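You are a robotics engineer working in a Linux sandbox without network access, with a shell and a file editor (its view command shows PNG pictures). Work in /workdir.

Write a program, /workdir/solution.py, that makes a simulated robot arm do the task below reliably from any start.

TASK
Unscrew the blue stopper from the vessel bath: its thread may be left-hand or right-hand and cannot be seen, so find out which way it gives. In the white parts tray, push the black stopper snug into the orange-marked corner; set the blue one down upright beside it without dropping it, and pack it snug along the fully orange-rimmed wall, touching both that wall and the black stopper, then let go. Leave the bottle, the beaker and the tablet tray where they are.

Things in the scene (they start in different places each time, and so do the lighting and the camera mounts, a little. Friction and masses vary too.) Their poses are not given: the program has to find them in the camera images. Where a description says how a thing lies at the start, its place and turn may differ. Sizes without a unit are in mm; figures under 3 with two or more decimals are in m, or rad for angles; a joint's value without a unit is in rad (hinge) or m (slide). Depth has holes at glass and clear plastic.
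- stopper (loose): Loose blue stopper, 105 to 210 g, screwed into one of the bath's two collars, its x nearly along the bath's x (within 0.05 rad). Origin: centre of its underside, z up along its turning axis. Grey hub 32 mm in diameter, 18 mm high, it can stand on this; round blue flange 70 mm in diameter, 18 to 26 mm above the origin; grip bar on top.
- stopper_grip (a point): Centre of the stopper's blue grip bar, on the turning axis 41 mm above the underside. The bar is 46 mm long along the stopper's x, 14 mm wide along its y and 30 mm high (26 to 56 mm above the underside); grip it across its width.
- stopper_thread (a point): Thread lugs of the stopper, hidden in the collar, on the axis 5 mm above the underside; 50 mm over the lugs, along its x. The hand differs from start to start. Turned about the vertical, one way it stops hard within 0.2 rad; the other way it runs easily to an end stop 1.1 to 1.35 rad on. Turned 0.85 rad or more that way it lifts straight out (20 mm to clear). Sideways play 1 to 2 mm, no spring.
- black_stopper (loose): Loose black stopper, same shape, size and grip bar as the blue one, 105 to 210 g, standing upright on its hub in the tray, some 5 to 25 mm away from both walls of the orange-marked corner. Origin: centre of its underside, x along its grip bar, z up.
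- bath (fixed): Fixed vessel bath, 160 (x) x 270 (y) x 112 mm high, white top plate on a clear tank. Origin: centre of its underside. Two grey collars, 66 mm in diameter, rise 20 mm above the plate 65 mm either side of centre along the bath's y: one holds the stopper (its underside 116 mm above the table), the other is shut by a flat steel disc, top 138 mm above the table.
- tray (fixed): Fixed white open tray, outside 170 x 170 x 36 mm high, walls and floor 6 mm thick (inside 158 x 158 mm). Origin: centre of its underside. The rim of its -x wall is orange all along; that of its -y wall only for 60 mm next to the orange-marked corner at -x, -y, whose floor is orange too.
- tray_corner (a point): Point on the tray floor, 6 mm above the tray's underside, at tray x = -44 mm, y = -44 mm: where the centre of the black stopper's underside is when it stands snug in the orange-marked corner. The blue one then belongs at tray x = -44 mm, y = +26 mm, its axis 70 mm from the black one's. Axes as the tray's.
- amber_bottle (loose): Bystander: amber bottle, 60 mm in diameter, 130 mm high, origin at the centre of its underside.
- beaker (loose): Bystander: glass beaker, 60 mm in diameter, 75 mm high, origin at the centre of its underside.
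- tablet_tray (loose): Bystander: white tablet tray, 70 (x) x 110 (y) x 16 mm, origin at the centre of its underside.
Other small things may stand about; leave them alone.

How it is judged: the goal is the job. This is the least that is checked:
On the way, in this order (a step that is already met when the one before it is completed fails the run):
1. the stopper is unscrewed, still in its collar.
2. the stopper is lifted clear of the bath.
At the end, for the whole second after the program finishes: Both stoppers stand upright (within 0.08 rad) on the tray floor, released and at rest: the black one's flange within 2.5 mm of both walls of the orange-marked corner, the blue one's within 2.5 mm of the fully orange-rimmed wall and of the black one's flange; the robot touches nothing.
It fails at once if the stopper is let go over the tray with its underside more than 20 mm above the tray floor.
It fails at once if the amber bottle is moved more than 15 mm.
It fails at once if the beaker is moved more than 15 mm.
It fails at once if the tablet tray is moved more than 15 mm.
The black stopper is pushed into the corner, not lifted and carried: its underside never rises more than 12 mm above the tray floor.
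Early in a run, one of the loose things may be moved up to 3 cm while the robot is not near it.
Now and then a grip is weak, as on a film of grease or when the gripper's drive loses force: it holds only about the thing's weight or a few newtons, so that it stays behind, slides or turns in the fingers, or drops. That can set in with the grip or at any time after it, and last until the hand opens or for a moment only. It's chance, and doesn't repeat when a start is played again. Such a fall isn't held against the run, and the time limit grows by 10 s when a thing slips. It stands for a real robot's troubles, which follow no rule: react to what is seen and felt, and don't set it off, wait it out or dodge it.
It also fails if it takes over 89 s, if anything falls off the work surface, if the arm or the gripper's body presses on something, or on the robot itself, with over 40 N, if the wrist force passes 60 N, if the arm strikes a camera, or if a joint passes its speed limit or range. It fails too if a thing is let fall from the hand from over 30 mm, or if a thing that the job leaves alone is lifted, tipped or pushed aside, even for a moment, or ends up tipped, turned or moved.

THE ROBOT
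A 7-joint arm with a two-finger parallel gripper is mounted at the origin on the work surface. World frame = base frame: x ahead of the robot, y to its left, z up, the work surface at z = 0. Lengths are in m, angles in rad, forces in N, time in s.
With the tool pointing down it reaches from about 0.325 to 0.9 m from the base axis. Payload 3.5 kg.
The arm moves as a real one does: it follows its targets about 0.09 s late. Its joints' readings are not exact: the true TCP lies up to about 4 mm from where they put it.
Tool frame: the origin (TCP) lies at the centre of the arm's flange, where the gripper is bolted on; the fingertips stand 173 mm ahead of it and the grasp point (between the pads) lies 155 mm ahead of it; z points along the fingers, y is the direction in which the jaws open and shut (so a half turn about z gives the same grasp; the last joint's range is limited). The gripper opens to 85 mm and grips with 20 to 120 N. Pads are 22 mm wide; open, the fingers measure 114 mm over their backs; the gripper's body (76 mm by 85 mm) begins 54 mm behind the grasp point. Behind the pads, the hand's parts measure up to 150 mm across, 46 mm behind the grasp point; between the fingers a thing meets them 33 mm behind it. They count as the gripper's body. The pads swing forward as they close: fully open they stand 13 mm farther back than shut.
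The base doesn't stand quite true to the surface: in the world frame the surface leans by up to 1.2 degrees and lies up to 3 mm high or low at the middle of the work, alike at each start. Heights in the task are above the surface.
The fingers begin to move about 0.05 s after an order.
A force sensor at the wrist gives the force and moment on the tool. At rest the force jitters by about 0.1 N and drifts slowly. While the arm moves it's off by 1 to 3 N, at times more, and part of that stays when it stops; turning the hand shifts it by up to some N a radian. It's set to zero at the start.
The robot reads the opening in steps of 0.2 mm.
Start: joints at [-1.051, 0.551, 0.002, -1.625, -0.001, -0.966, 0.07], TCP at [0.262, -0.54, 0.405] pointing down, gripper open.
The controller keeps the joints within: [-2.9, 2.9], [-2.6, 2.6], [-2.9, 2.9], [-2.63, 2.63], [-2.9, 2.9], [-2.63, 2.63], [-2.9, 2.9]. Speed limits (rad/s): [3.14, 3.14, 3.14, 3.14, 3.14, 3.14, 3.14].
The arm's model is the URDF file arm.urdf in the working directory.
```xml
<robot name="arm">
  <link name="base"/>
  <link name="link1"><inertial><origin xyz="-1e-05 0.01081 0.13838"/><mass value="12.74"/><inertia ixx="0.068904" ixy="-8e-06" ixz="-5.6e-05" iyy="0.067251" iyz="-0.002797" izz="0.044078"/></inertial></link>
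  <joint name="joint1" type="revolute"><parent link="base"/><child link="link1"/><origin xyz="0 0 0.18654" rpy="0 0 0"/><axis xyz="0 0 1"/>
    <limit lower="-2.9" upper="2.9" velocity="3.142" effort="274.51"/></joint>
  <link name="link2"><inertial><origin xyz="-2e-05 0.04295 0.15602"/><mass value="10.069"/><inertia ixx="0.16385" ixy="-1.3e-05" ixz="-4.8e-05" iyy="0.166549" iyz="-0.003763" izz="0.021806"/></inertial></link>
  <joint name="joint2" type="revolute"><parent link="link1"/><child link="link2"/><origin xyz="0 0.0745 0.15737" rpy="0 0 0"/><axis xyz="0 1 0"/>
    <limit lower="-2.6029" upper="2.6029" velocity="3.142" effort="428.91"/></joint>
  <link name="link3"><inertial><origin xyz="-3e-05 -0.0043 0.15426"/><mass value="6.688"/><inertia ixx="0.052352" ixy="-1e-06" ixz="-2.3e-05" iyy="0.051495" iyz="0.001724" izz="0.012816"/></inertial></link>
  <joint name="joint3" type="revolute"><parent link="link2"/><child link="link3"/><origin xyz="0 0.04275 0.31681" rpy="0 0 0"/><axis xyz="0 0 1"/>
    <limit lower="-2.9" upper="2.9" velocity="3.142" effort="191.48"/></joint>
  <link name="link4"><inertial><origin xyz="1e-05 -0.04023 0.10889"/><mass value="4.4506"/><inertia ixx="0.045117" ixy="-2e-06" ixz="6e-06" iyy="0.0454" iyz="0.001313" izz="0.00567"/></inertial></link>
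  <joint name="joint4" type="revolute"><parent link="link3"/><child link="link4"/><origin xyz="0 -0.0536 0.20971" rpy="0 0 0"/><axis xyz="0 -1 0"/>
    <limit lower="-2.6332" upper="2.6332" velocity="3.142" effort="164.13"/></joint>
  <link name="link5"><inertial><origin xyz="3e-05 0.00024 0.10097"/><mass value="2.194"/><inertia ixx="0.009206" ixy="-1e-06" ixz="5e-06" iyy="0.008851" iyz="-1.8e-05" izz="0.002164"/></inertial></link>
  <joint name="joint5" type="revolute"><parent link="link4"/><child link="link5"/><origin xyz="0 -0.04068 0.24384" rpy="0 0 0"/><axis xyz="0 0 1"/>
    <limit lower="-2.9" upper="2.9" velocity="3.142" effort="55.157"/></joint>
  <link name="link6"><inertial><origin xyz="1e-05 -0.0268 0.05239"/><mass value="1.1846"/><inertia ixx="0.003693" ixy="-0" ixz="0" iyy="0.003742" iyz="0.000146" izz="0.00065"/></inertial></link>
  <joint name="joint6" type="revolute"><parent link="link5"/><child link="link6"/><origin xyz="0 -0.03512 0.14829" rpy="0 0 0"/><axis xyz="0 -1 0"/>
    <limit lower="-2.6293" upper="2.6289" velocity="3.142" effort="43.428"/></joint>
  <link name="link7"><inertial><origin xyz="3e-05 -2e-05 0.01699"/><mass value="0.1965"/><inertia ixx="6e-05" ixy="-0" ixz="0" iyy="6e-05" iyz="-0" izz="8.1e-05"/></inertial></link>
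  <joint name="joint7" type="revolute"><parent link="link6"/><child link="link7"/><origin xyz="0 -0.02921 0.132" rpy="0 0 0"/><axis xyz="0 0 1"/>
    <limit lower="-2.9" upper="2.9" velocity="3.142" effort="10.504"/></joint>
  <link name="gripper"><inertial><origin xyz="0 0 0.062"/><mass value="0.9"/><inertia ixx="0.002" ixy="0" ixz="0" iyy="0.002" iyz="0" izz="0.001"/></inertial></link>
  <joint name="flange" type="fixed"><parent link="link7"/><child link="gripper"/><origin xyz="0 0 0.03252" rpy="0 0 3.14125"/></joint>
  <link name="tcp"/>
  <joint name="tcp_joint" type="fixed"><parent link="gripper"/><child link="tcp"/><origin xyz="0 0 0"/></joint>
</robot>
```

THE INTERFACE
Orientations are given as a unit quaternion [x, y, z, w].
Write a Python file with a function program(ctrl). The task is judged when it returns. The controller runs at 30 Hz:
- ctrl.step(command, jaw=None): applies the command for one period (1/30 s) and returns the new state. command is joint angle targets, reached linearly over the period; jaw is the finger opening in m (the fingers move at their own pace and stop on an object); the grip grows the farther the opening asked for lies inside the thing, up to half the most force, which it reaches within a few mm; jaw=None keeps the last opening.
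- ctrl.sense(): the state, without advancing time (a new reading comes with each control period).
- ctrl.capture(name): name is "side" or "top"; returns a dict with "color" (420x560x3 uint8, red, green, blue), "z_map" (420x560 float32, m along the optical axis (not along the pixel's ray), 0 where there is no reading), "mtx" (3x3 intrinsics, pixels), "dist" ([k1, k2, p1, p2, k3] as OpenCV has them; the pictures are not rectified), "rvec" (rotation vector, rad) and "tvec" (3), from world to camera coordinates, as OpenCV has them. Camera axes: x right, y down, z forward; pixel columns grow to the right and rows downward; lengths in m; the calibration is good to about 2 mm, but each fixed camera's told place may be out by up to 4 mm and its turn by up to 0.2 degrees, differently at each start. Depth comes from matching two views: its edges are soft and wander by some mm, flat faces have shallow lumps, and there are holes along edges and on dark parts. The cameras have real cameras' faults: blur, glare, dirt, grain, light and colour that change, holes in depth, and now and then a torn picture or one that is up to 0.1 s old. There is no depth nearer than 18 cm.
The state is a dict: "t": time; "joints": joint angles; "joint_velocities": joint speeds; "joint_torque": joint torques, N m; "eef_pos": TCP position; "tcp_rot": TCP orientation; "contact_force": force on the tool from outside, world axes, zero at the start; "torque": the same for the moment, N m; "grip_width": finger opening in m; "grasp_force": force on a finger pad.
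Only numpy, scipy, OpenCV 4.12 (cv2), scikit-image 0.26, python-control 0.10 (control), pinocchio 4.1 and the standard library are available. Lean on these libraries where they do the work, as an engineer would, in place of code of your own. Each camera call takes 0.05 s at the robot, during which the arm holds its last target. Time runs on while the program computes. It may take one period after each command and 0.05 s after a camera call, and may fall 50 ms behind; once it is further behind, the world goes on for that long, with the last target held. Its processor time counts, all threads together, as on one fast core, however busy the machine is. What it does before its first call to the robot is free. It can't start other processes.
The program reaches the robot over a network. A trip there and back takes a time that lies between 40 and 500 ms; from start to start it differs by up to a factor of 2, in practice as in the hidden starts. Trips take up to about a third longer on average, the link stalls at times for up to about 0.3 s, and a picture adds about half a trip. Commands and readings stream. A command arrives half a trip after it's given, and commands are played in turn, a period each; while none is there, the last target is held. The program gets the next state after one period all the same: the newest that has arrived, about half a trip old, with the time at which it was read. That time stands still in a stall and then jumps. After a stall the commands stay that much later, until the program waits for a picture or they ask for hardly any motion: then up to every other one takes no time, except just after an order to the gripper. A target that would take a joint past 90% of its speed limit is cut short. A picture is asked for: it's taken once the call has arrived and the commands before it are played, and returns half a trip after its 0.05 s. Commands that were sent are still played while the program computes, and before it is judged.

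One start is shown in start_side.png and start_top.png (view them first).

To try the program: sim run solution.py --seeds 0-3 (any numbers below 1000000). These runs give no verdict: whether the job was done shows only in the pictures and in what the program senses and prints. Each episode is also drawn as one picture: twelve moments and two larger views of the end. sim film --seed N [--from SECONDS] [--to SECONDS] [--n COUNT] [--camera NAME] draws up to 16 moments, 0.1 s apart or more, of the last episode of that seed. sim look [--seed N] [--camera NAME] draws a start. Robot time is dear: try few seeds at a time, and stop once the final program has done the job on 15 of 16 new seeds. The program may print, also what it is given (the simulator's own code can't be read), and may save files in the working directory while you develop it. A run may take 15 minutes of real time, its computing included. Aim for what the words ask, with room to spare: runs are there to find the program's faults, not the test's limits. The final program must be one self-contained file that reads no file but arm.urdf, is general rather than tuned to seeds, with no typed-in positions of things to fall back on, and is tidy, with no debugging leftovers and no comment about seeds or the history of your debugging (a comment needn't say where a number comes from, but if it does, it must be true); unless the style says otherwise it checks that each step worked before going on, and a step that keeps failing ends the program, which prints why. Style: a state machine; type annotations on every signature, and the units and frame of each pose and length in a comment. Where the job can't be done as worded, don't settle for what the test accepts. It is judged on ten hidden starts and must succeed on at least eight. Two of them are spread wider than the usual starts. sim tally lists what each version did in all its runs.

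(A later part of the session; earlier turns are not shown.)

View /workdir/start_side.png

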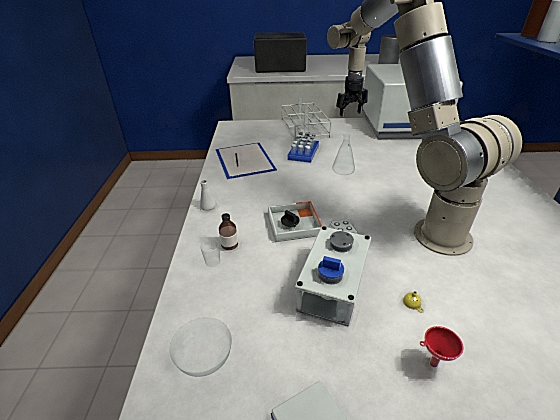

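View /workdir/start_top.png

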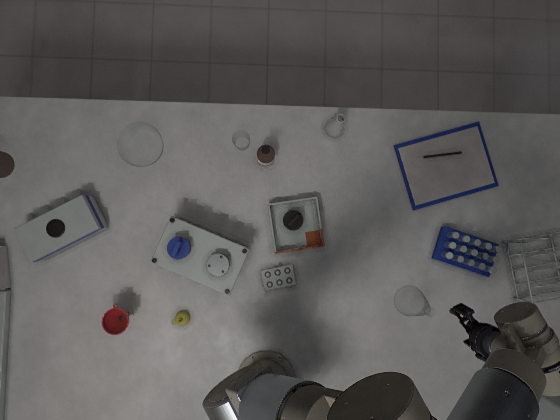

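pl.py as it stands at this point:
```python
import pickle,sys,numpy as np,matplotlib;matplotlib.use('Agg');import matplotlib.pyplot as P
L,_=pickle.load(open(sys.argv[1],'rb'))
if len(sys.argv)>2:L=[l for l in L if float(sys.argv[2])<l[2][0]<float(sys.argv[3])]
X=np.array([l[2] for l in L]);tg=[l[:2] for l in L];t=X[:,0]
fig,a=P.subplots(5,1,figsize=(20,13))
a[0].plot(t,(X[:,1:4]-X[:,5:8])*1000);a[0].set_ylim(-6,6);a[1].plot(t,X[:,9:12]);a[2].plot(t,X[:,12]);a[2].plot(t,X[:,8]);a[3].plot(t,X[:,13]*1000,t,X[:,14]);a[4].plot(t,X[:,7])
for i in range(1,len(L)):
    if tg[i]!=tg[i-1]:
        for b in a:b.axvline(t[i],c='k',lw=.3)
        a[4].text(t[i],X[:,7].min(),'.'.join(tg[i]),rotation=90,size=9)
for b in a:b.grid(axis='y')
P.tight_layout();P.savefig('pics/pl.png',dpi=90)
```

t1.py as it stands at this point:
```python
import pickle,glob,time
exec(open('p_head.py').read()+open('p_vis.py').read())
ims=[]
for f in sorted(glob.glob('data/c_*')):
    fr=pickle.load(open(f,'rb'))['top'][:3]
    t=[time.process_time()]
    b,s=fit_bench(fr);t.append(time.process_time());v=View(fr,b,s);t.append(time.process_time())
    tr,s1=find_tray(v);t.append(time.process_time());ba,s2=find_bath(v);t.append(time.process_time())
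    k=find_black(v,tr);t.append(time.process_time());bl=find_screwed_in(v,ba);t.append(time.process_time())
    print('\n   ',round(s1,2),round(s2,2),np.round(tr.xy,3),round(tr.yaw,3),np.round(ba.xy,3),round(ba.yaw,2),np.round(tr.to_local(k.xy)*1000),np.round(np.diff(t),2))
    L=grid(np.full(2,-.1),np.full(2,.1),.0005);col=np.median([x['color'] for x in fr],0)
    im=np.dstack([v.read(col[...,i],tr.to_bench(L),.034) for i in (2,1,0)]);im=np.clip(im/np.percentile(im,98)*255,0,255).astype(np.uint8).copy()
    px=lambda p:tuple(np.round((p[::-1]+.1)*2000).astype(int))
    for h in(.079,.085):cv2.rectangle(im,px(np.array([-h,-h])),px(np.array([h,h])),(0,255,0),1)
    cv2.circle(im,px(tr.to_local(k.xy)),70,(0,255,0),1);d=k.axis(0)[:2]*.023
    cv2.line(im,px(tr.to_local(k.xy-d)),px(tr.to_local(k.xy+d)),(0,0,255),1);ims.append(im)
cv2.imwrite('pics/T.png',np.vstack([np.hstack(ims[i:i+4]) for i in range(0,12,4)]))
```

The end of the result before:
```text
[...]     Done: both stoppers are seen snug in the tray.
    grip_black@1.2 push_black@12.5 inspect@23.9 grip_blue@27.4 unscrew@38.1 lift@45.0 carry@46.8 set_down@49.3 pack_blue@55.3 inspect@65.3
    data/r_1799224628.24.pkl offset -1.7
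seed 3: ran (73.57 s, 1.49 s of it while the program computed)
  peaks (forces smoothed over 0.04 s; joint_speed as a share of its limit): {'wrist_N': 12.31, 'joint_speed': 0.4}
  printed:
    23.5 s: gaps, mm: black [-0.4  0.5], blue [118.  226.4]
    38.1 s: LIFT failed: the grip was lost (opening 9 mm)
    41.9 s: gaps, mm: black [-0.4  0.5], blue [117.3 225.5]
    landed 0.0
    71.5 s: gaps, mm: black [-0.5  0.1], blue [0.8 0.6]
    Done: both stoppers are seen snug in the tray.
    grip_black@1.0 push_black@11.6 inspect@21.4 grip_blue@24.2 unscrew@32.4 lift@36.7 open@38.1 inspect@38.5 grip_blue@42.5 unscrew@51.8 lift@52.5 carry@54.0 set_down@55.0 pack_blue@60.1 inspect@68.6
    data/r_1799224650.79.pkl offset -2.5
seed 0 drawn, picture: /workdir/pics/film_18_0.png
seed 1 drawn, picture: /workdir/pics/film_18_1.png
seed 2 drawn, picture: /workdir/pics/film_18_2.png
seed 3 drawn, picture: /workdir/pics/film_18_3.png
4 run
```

```bash
cd /workdir; python3 pl.py data/r_1799224650.79.pkl; cp pics/pl.png pics/pl3.png; python3 pl.py data/r_1799224647.43.pkl 10 58; cp pics/pl.png pics/pl1.png;python3 pl.py data/r_1799224628.24.pkl
```

View /workdir/pics/pl3.png

View /workdir/pics/pl1.png

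View /workdir/pics/pl.png

View /workdir/pics/film_18_2.png

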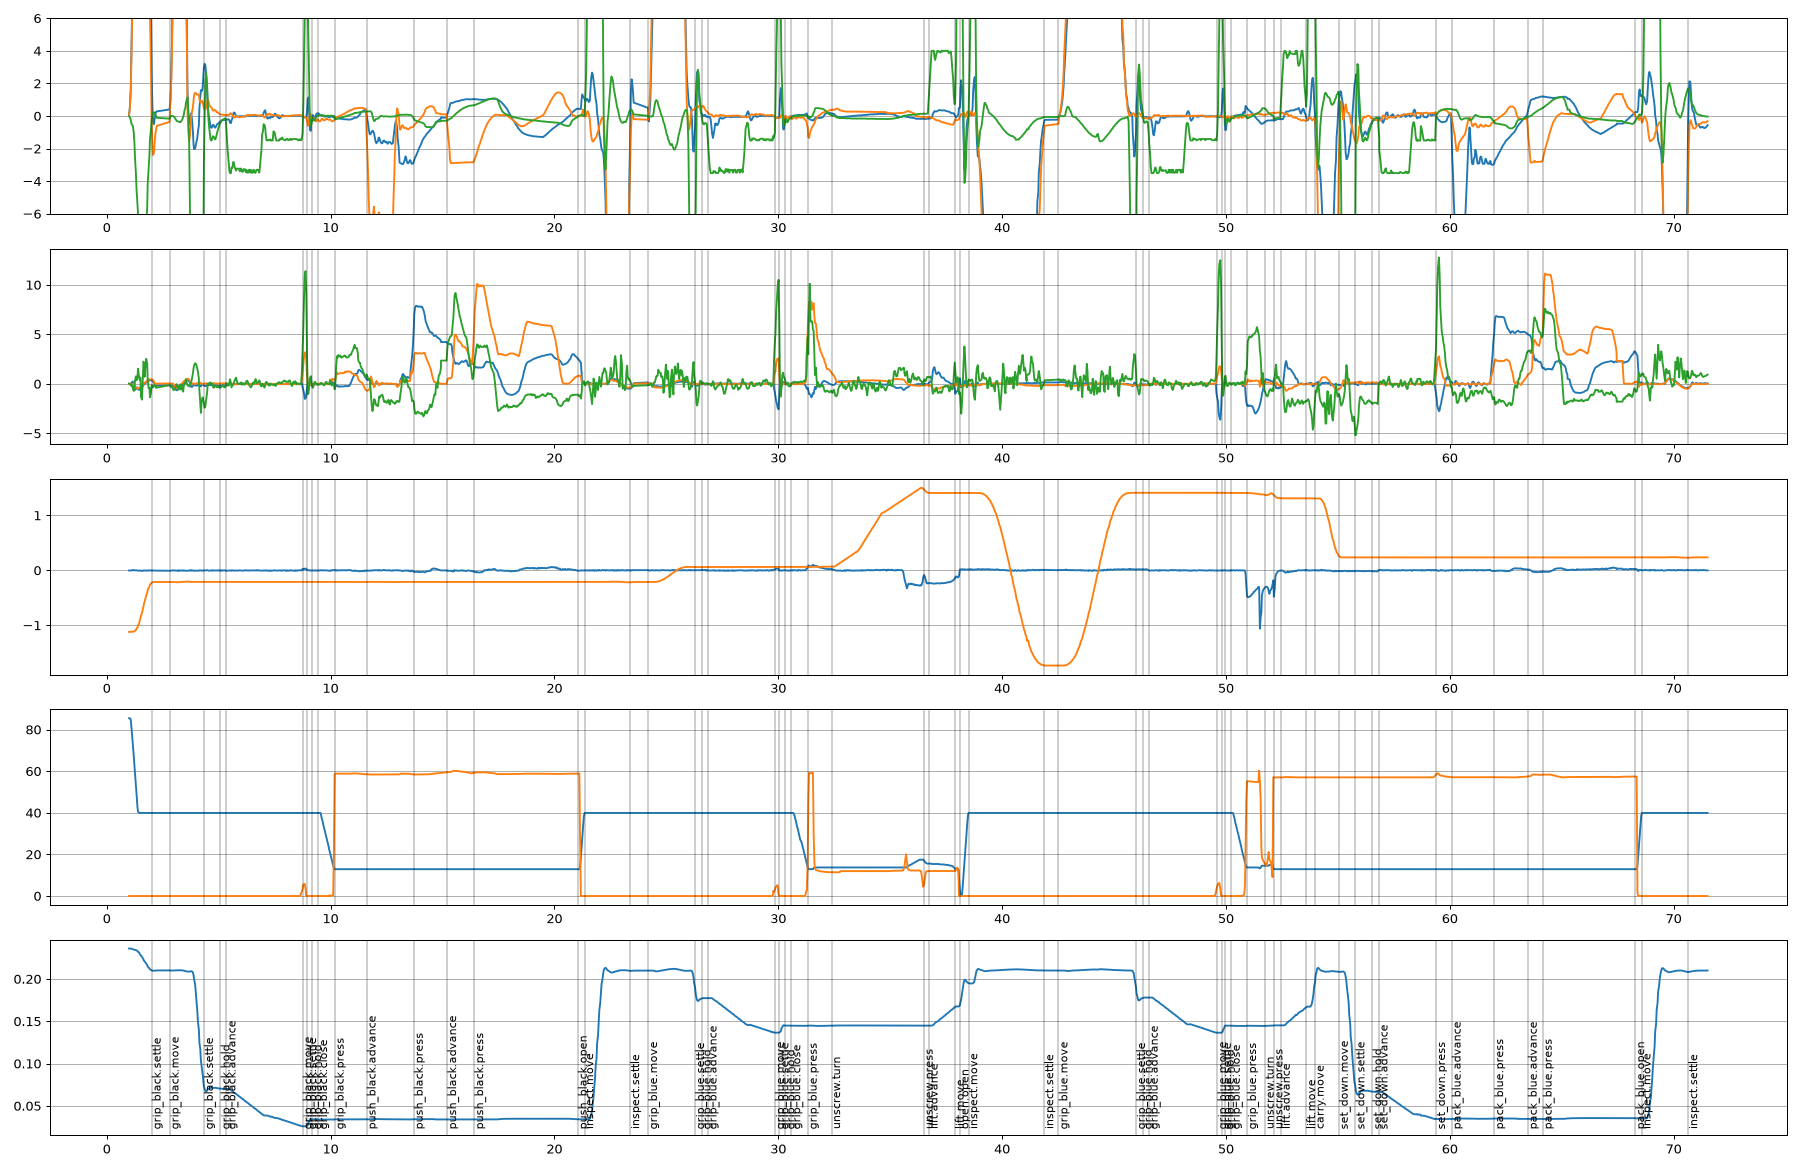

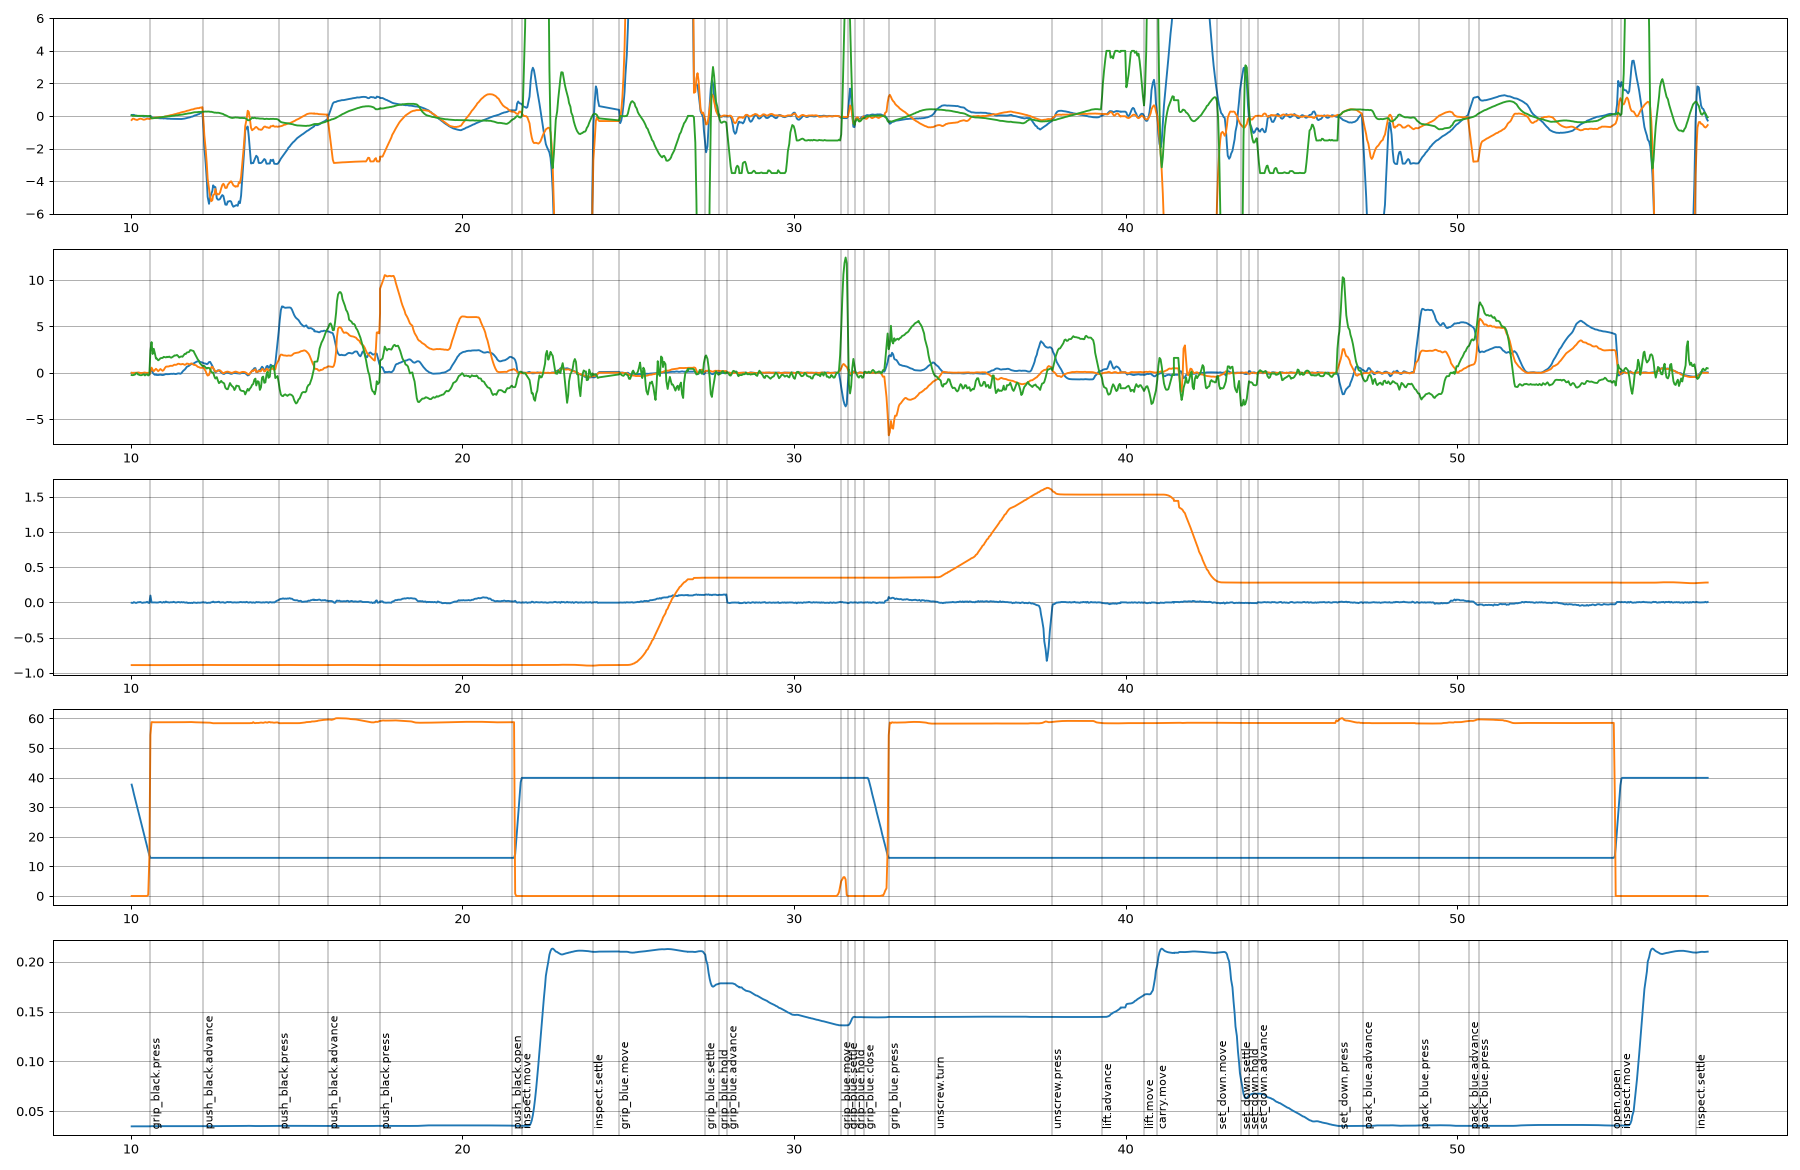

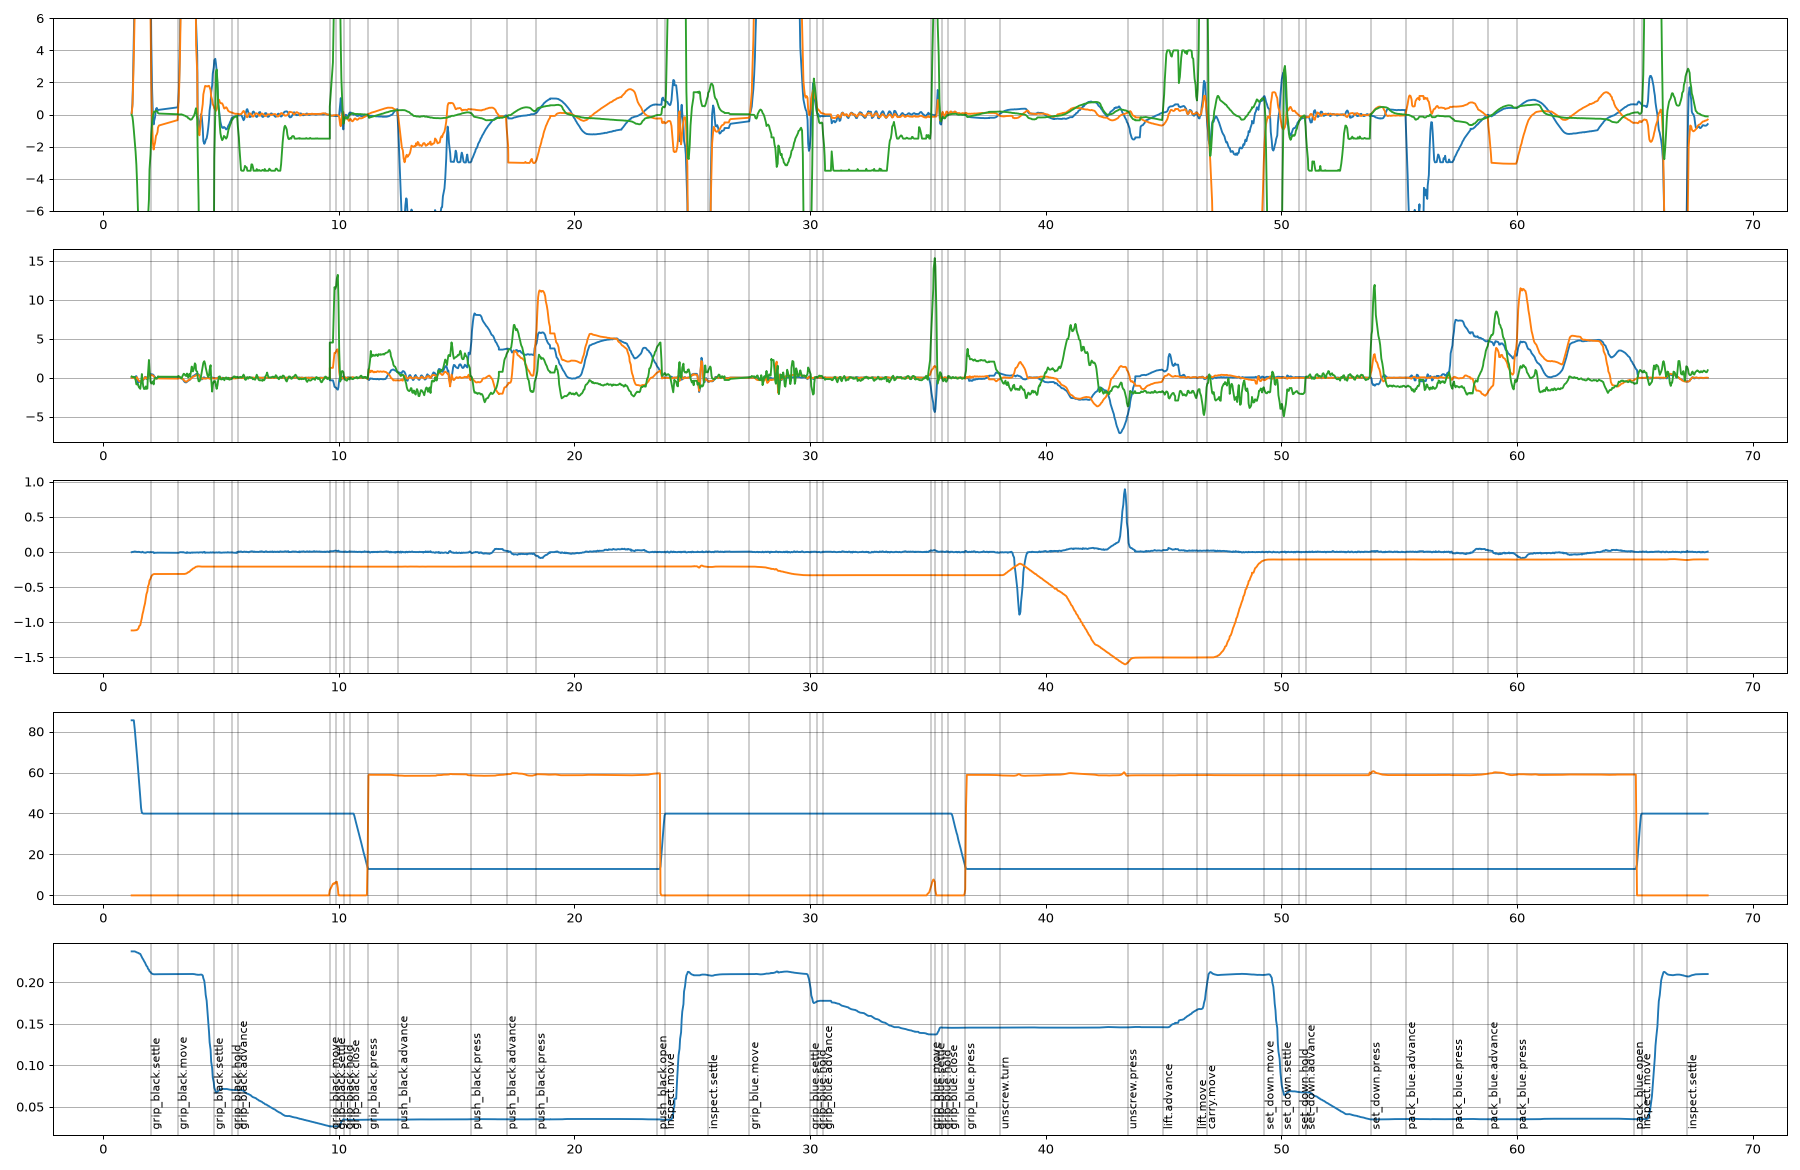

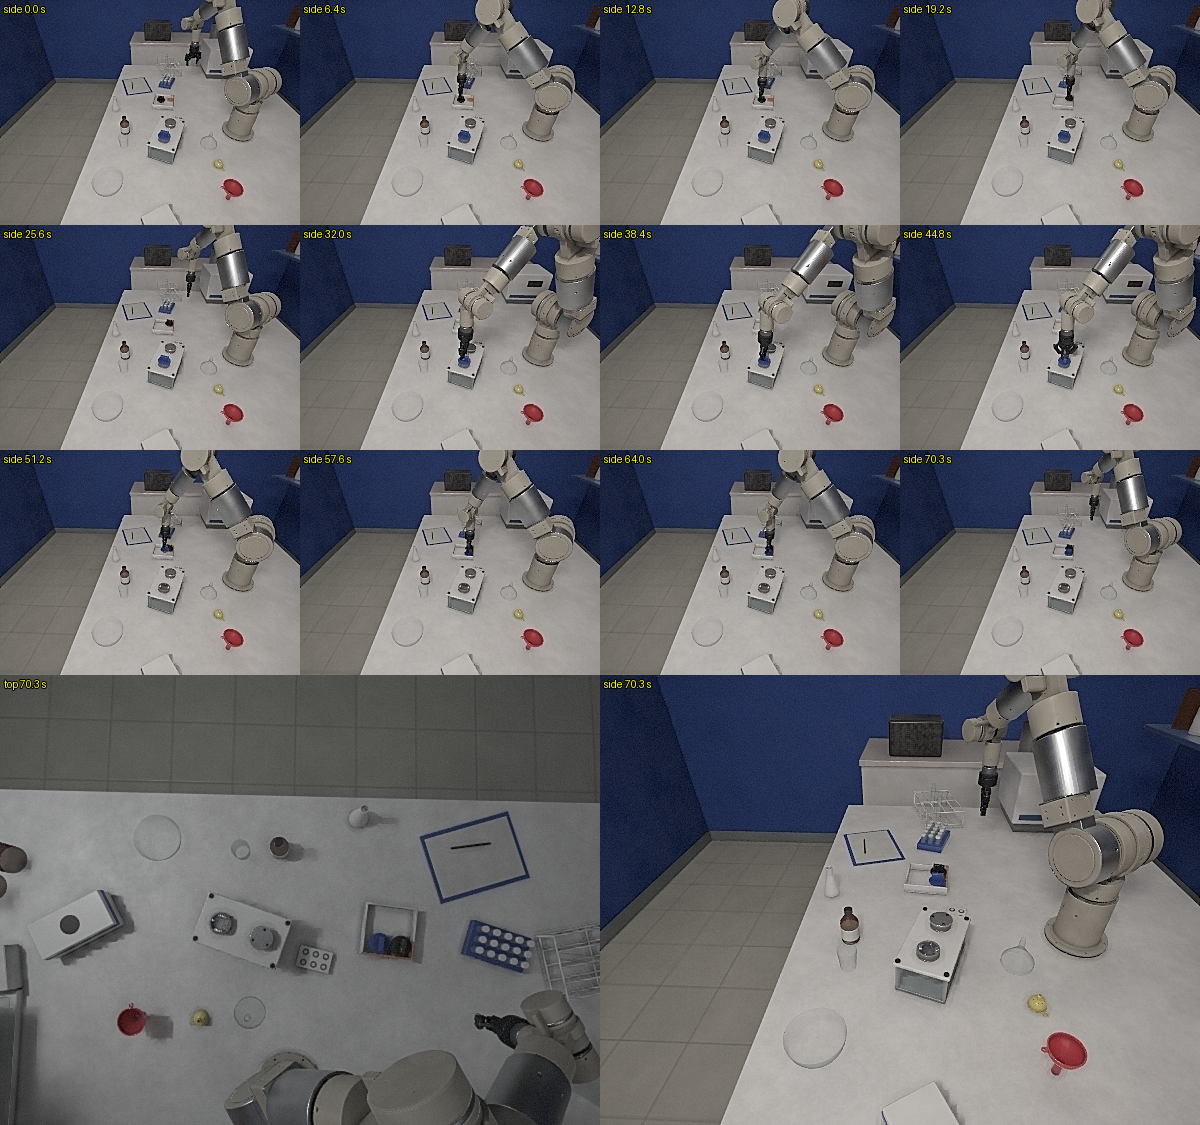

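```bash
cd /workdir; cat > t3.py <<'E'
import pickle,glob,sys
exec(open('p_head.py').read()+open('p_vis.py').read())
ims=[]
fs=sys.argv[1:]
for f in fs:
    _,C=pickle.load(open(f,'rb'));C=[c[2] for c in C if c[0]=='top']
    b,s=fit_bench(C[:3]);v=View(C[:3],b,s);tr=find_tray(v);ba=find_bath(v)
    fr=C[-3:];v=View(fr,b,s);k=find_black(v,tr);bl=find_blue(v,ba,tr)
    print(f,np.round(tr.xy,2),round(tr.yaw,2),np.round((tr.to_local(k.xy)-BLACK_SEAT)*1000,1),np.round((tr.to_local(bl.xy)-BLUE_SEAT)*1000,1))
    L=grid(np.full(2,-.1),np.full(2,.1),.0004);col=np.median([x['color'] for x in fr],0)
    im=np.dstack([v.read(col[...,i],tr.to_bench(L),.034) for i in (2,1,0)]);im=np.clip(im/np.percentile(im,98)*255,0,255).astype(np.uint8).copy()
    px=lambda p:tuple(np.round((p[::-1]+.1)*2500).astype(int))
    for h in(.079,.085):cv2.rectangle(im,px(np.array([-h,-h])),px(np.array([h,h])),(0,255,0),1)
    for o in(k,bl):cv2.circle(im,px(tr.to_local(o.xy)),87,(0,255,0),1)
    ims.append(im)
while len(ims)%4: ims.append(ims[0]*0)
cv2.imwrite('pics/T.png',np.vstack([np.hstack(ims[i:i+4]) for i in range(0,len(ims),4)]))
E
python3 t3.py data/r_*
```

View /workdir/pics/T.png

```text
data/r_1799224628.24.pkl [ 0.5  -0.32] 6.18 [-1.3 -0.8] [-2.   0.3]
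data/r_1799224632.77.pkl [ 0.53 -0.31] 0.07 [-1.5  1.1] [-1.1  0.7]
data/r_1799224647.43.pkl [ 0.65 -0.19] 0.28 [-1.4 -0.1] [-1.6 -0.1]
data/r_1799224650.79.pkl [ 0.59 -0.26] 0.24 [-0.5  0.1] [0.8 0.7]
```

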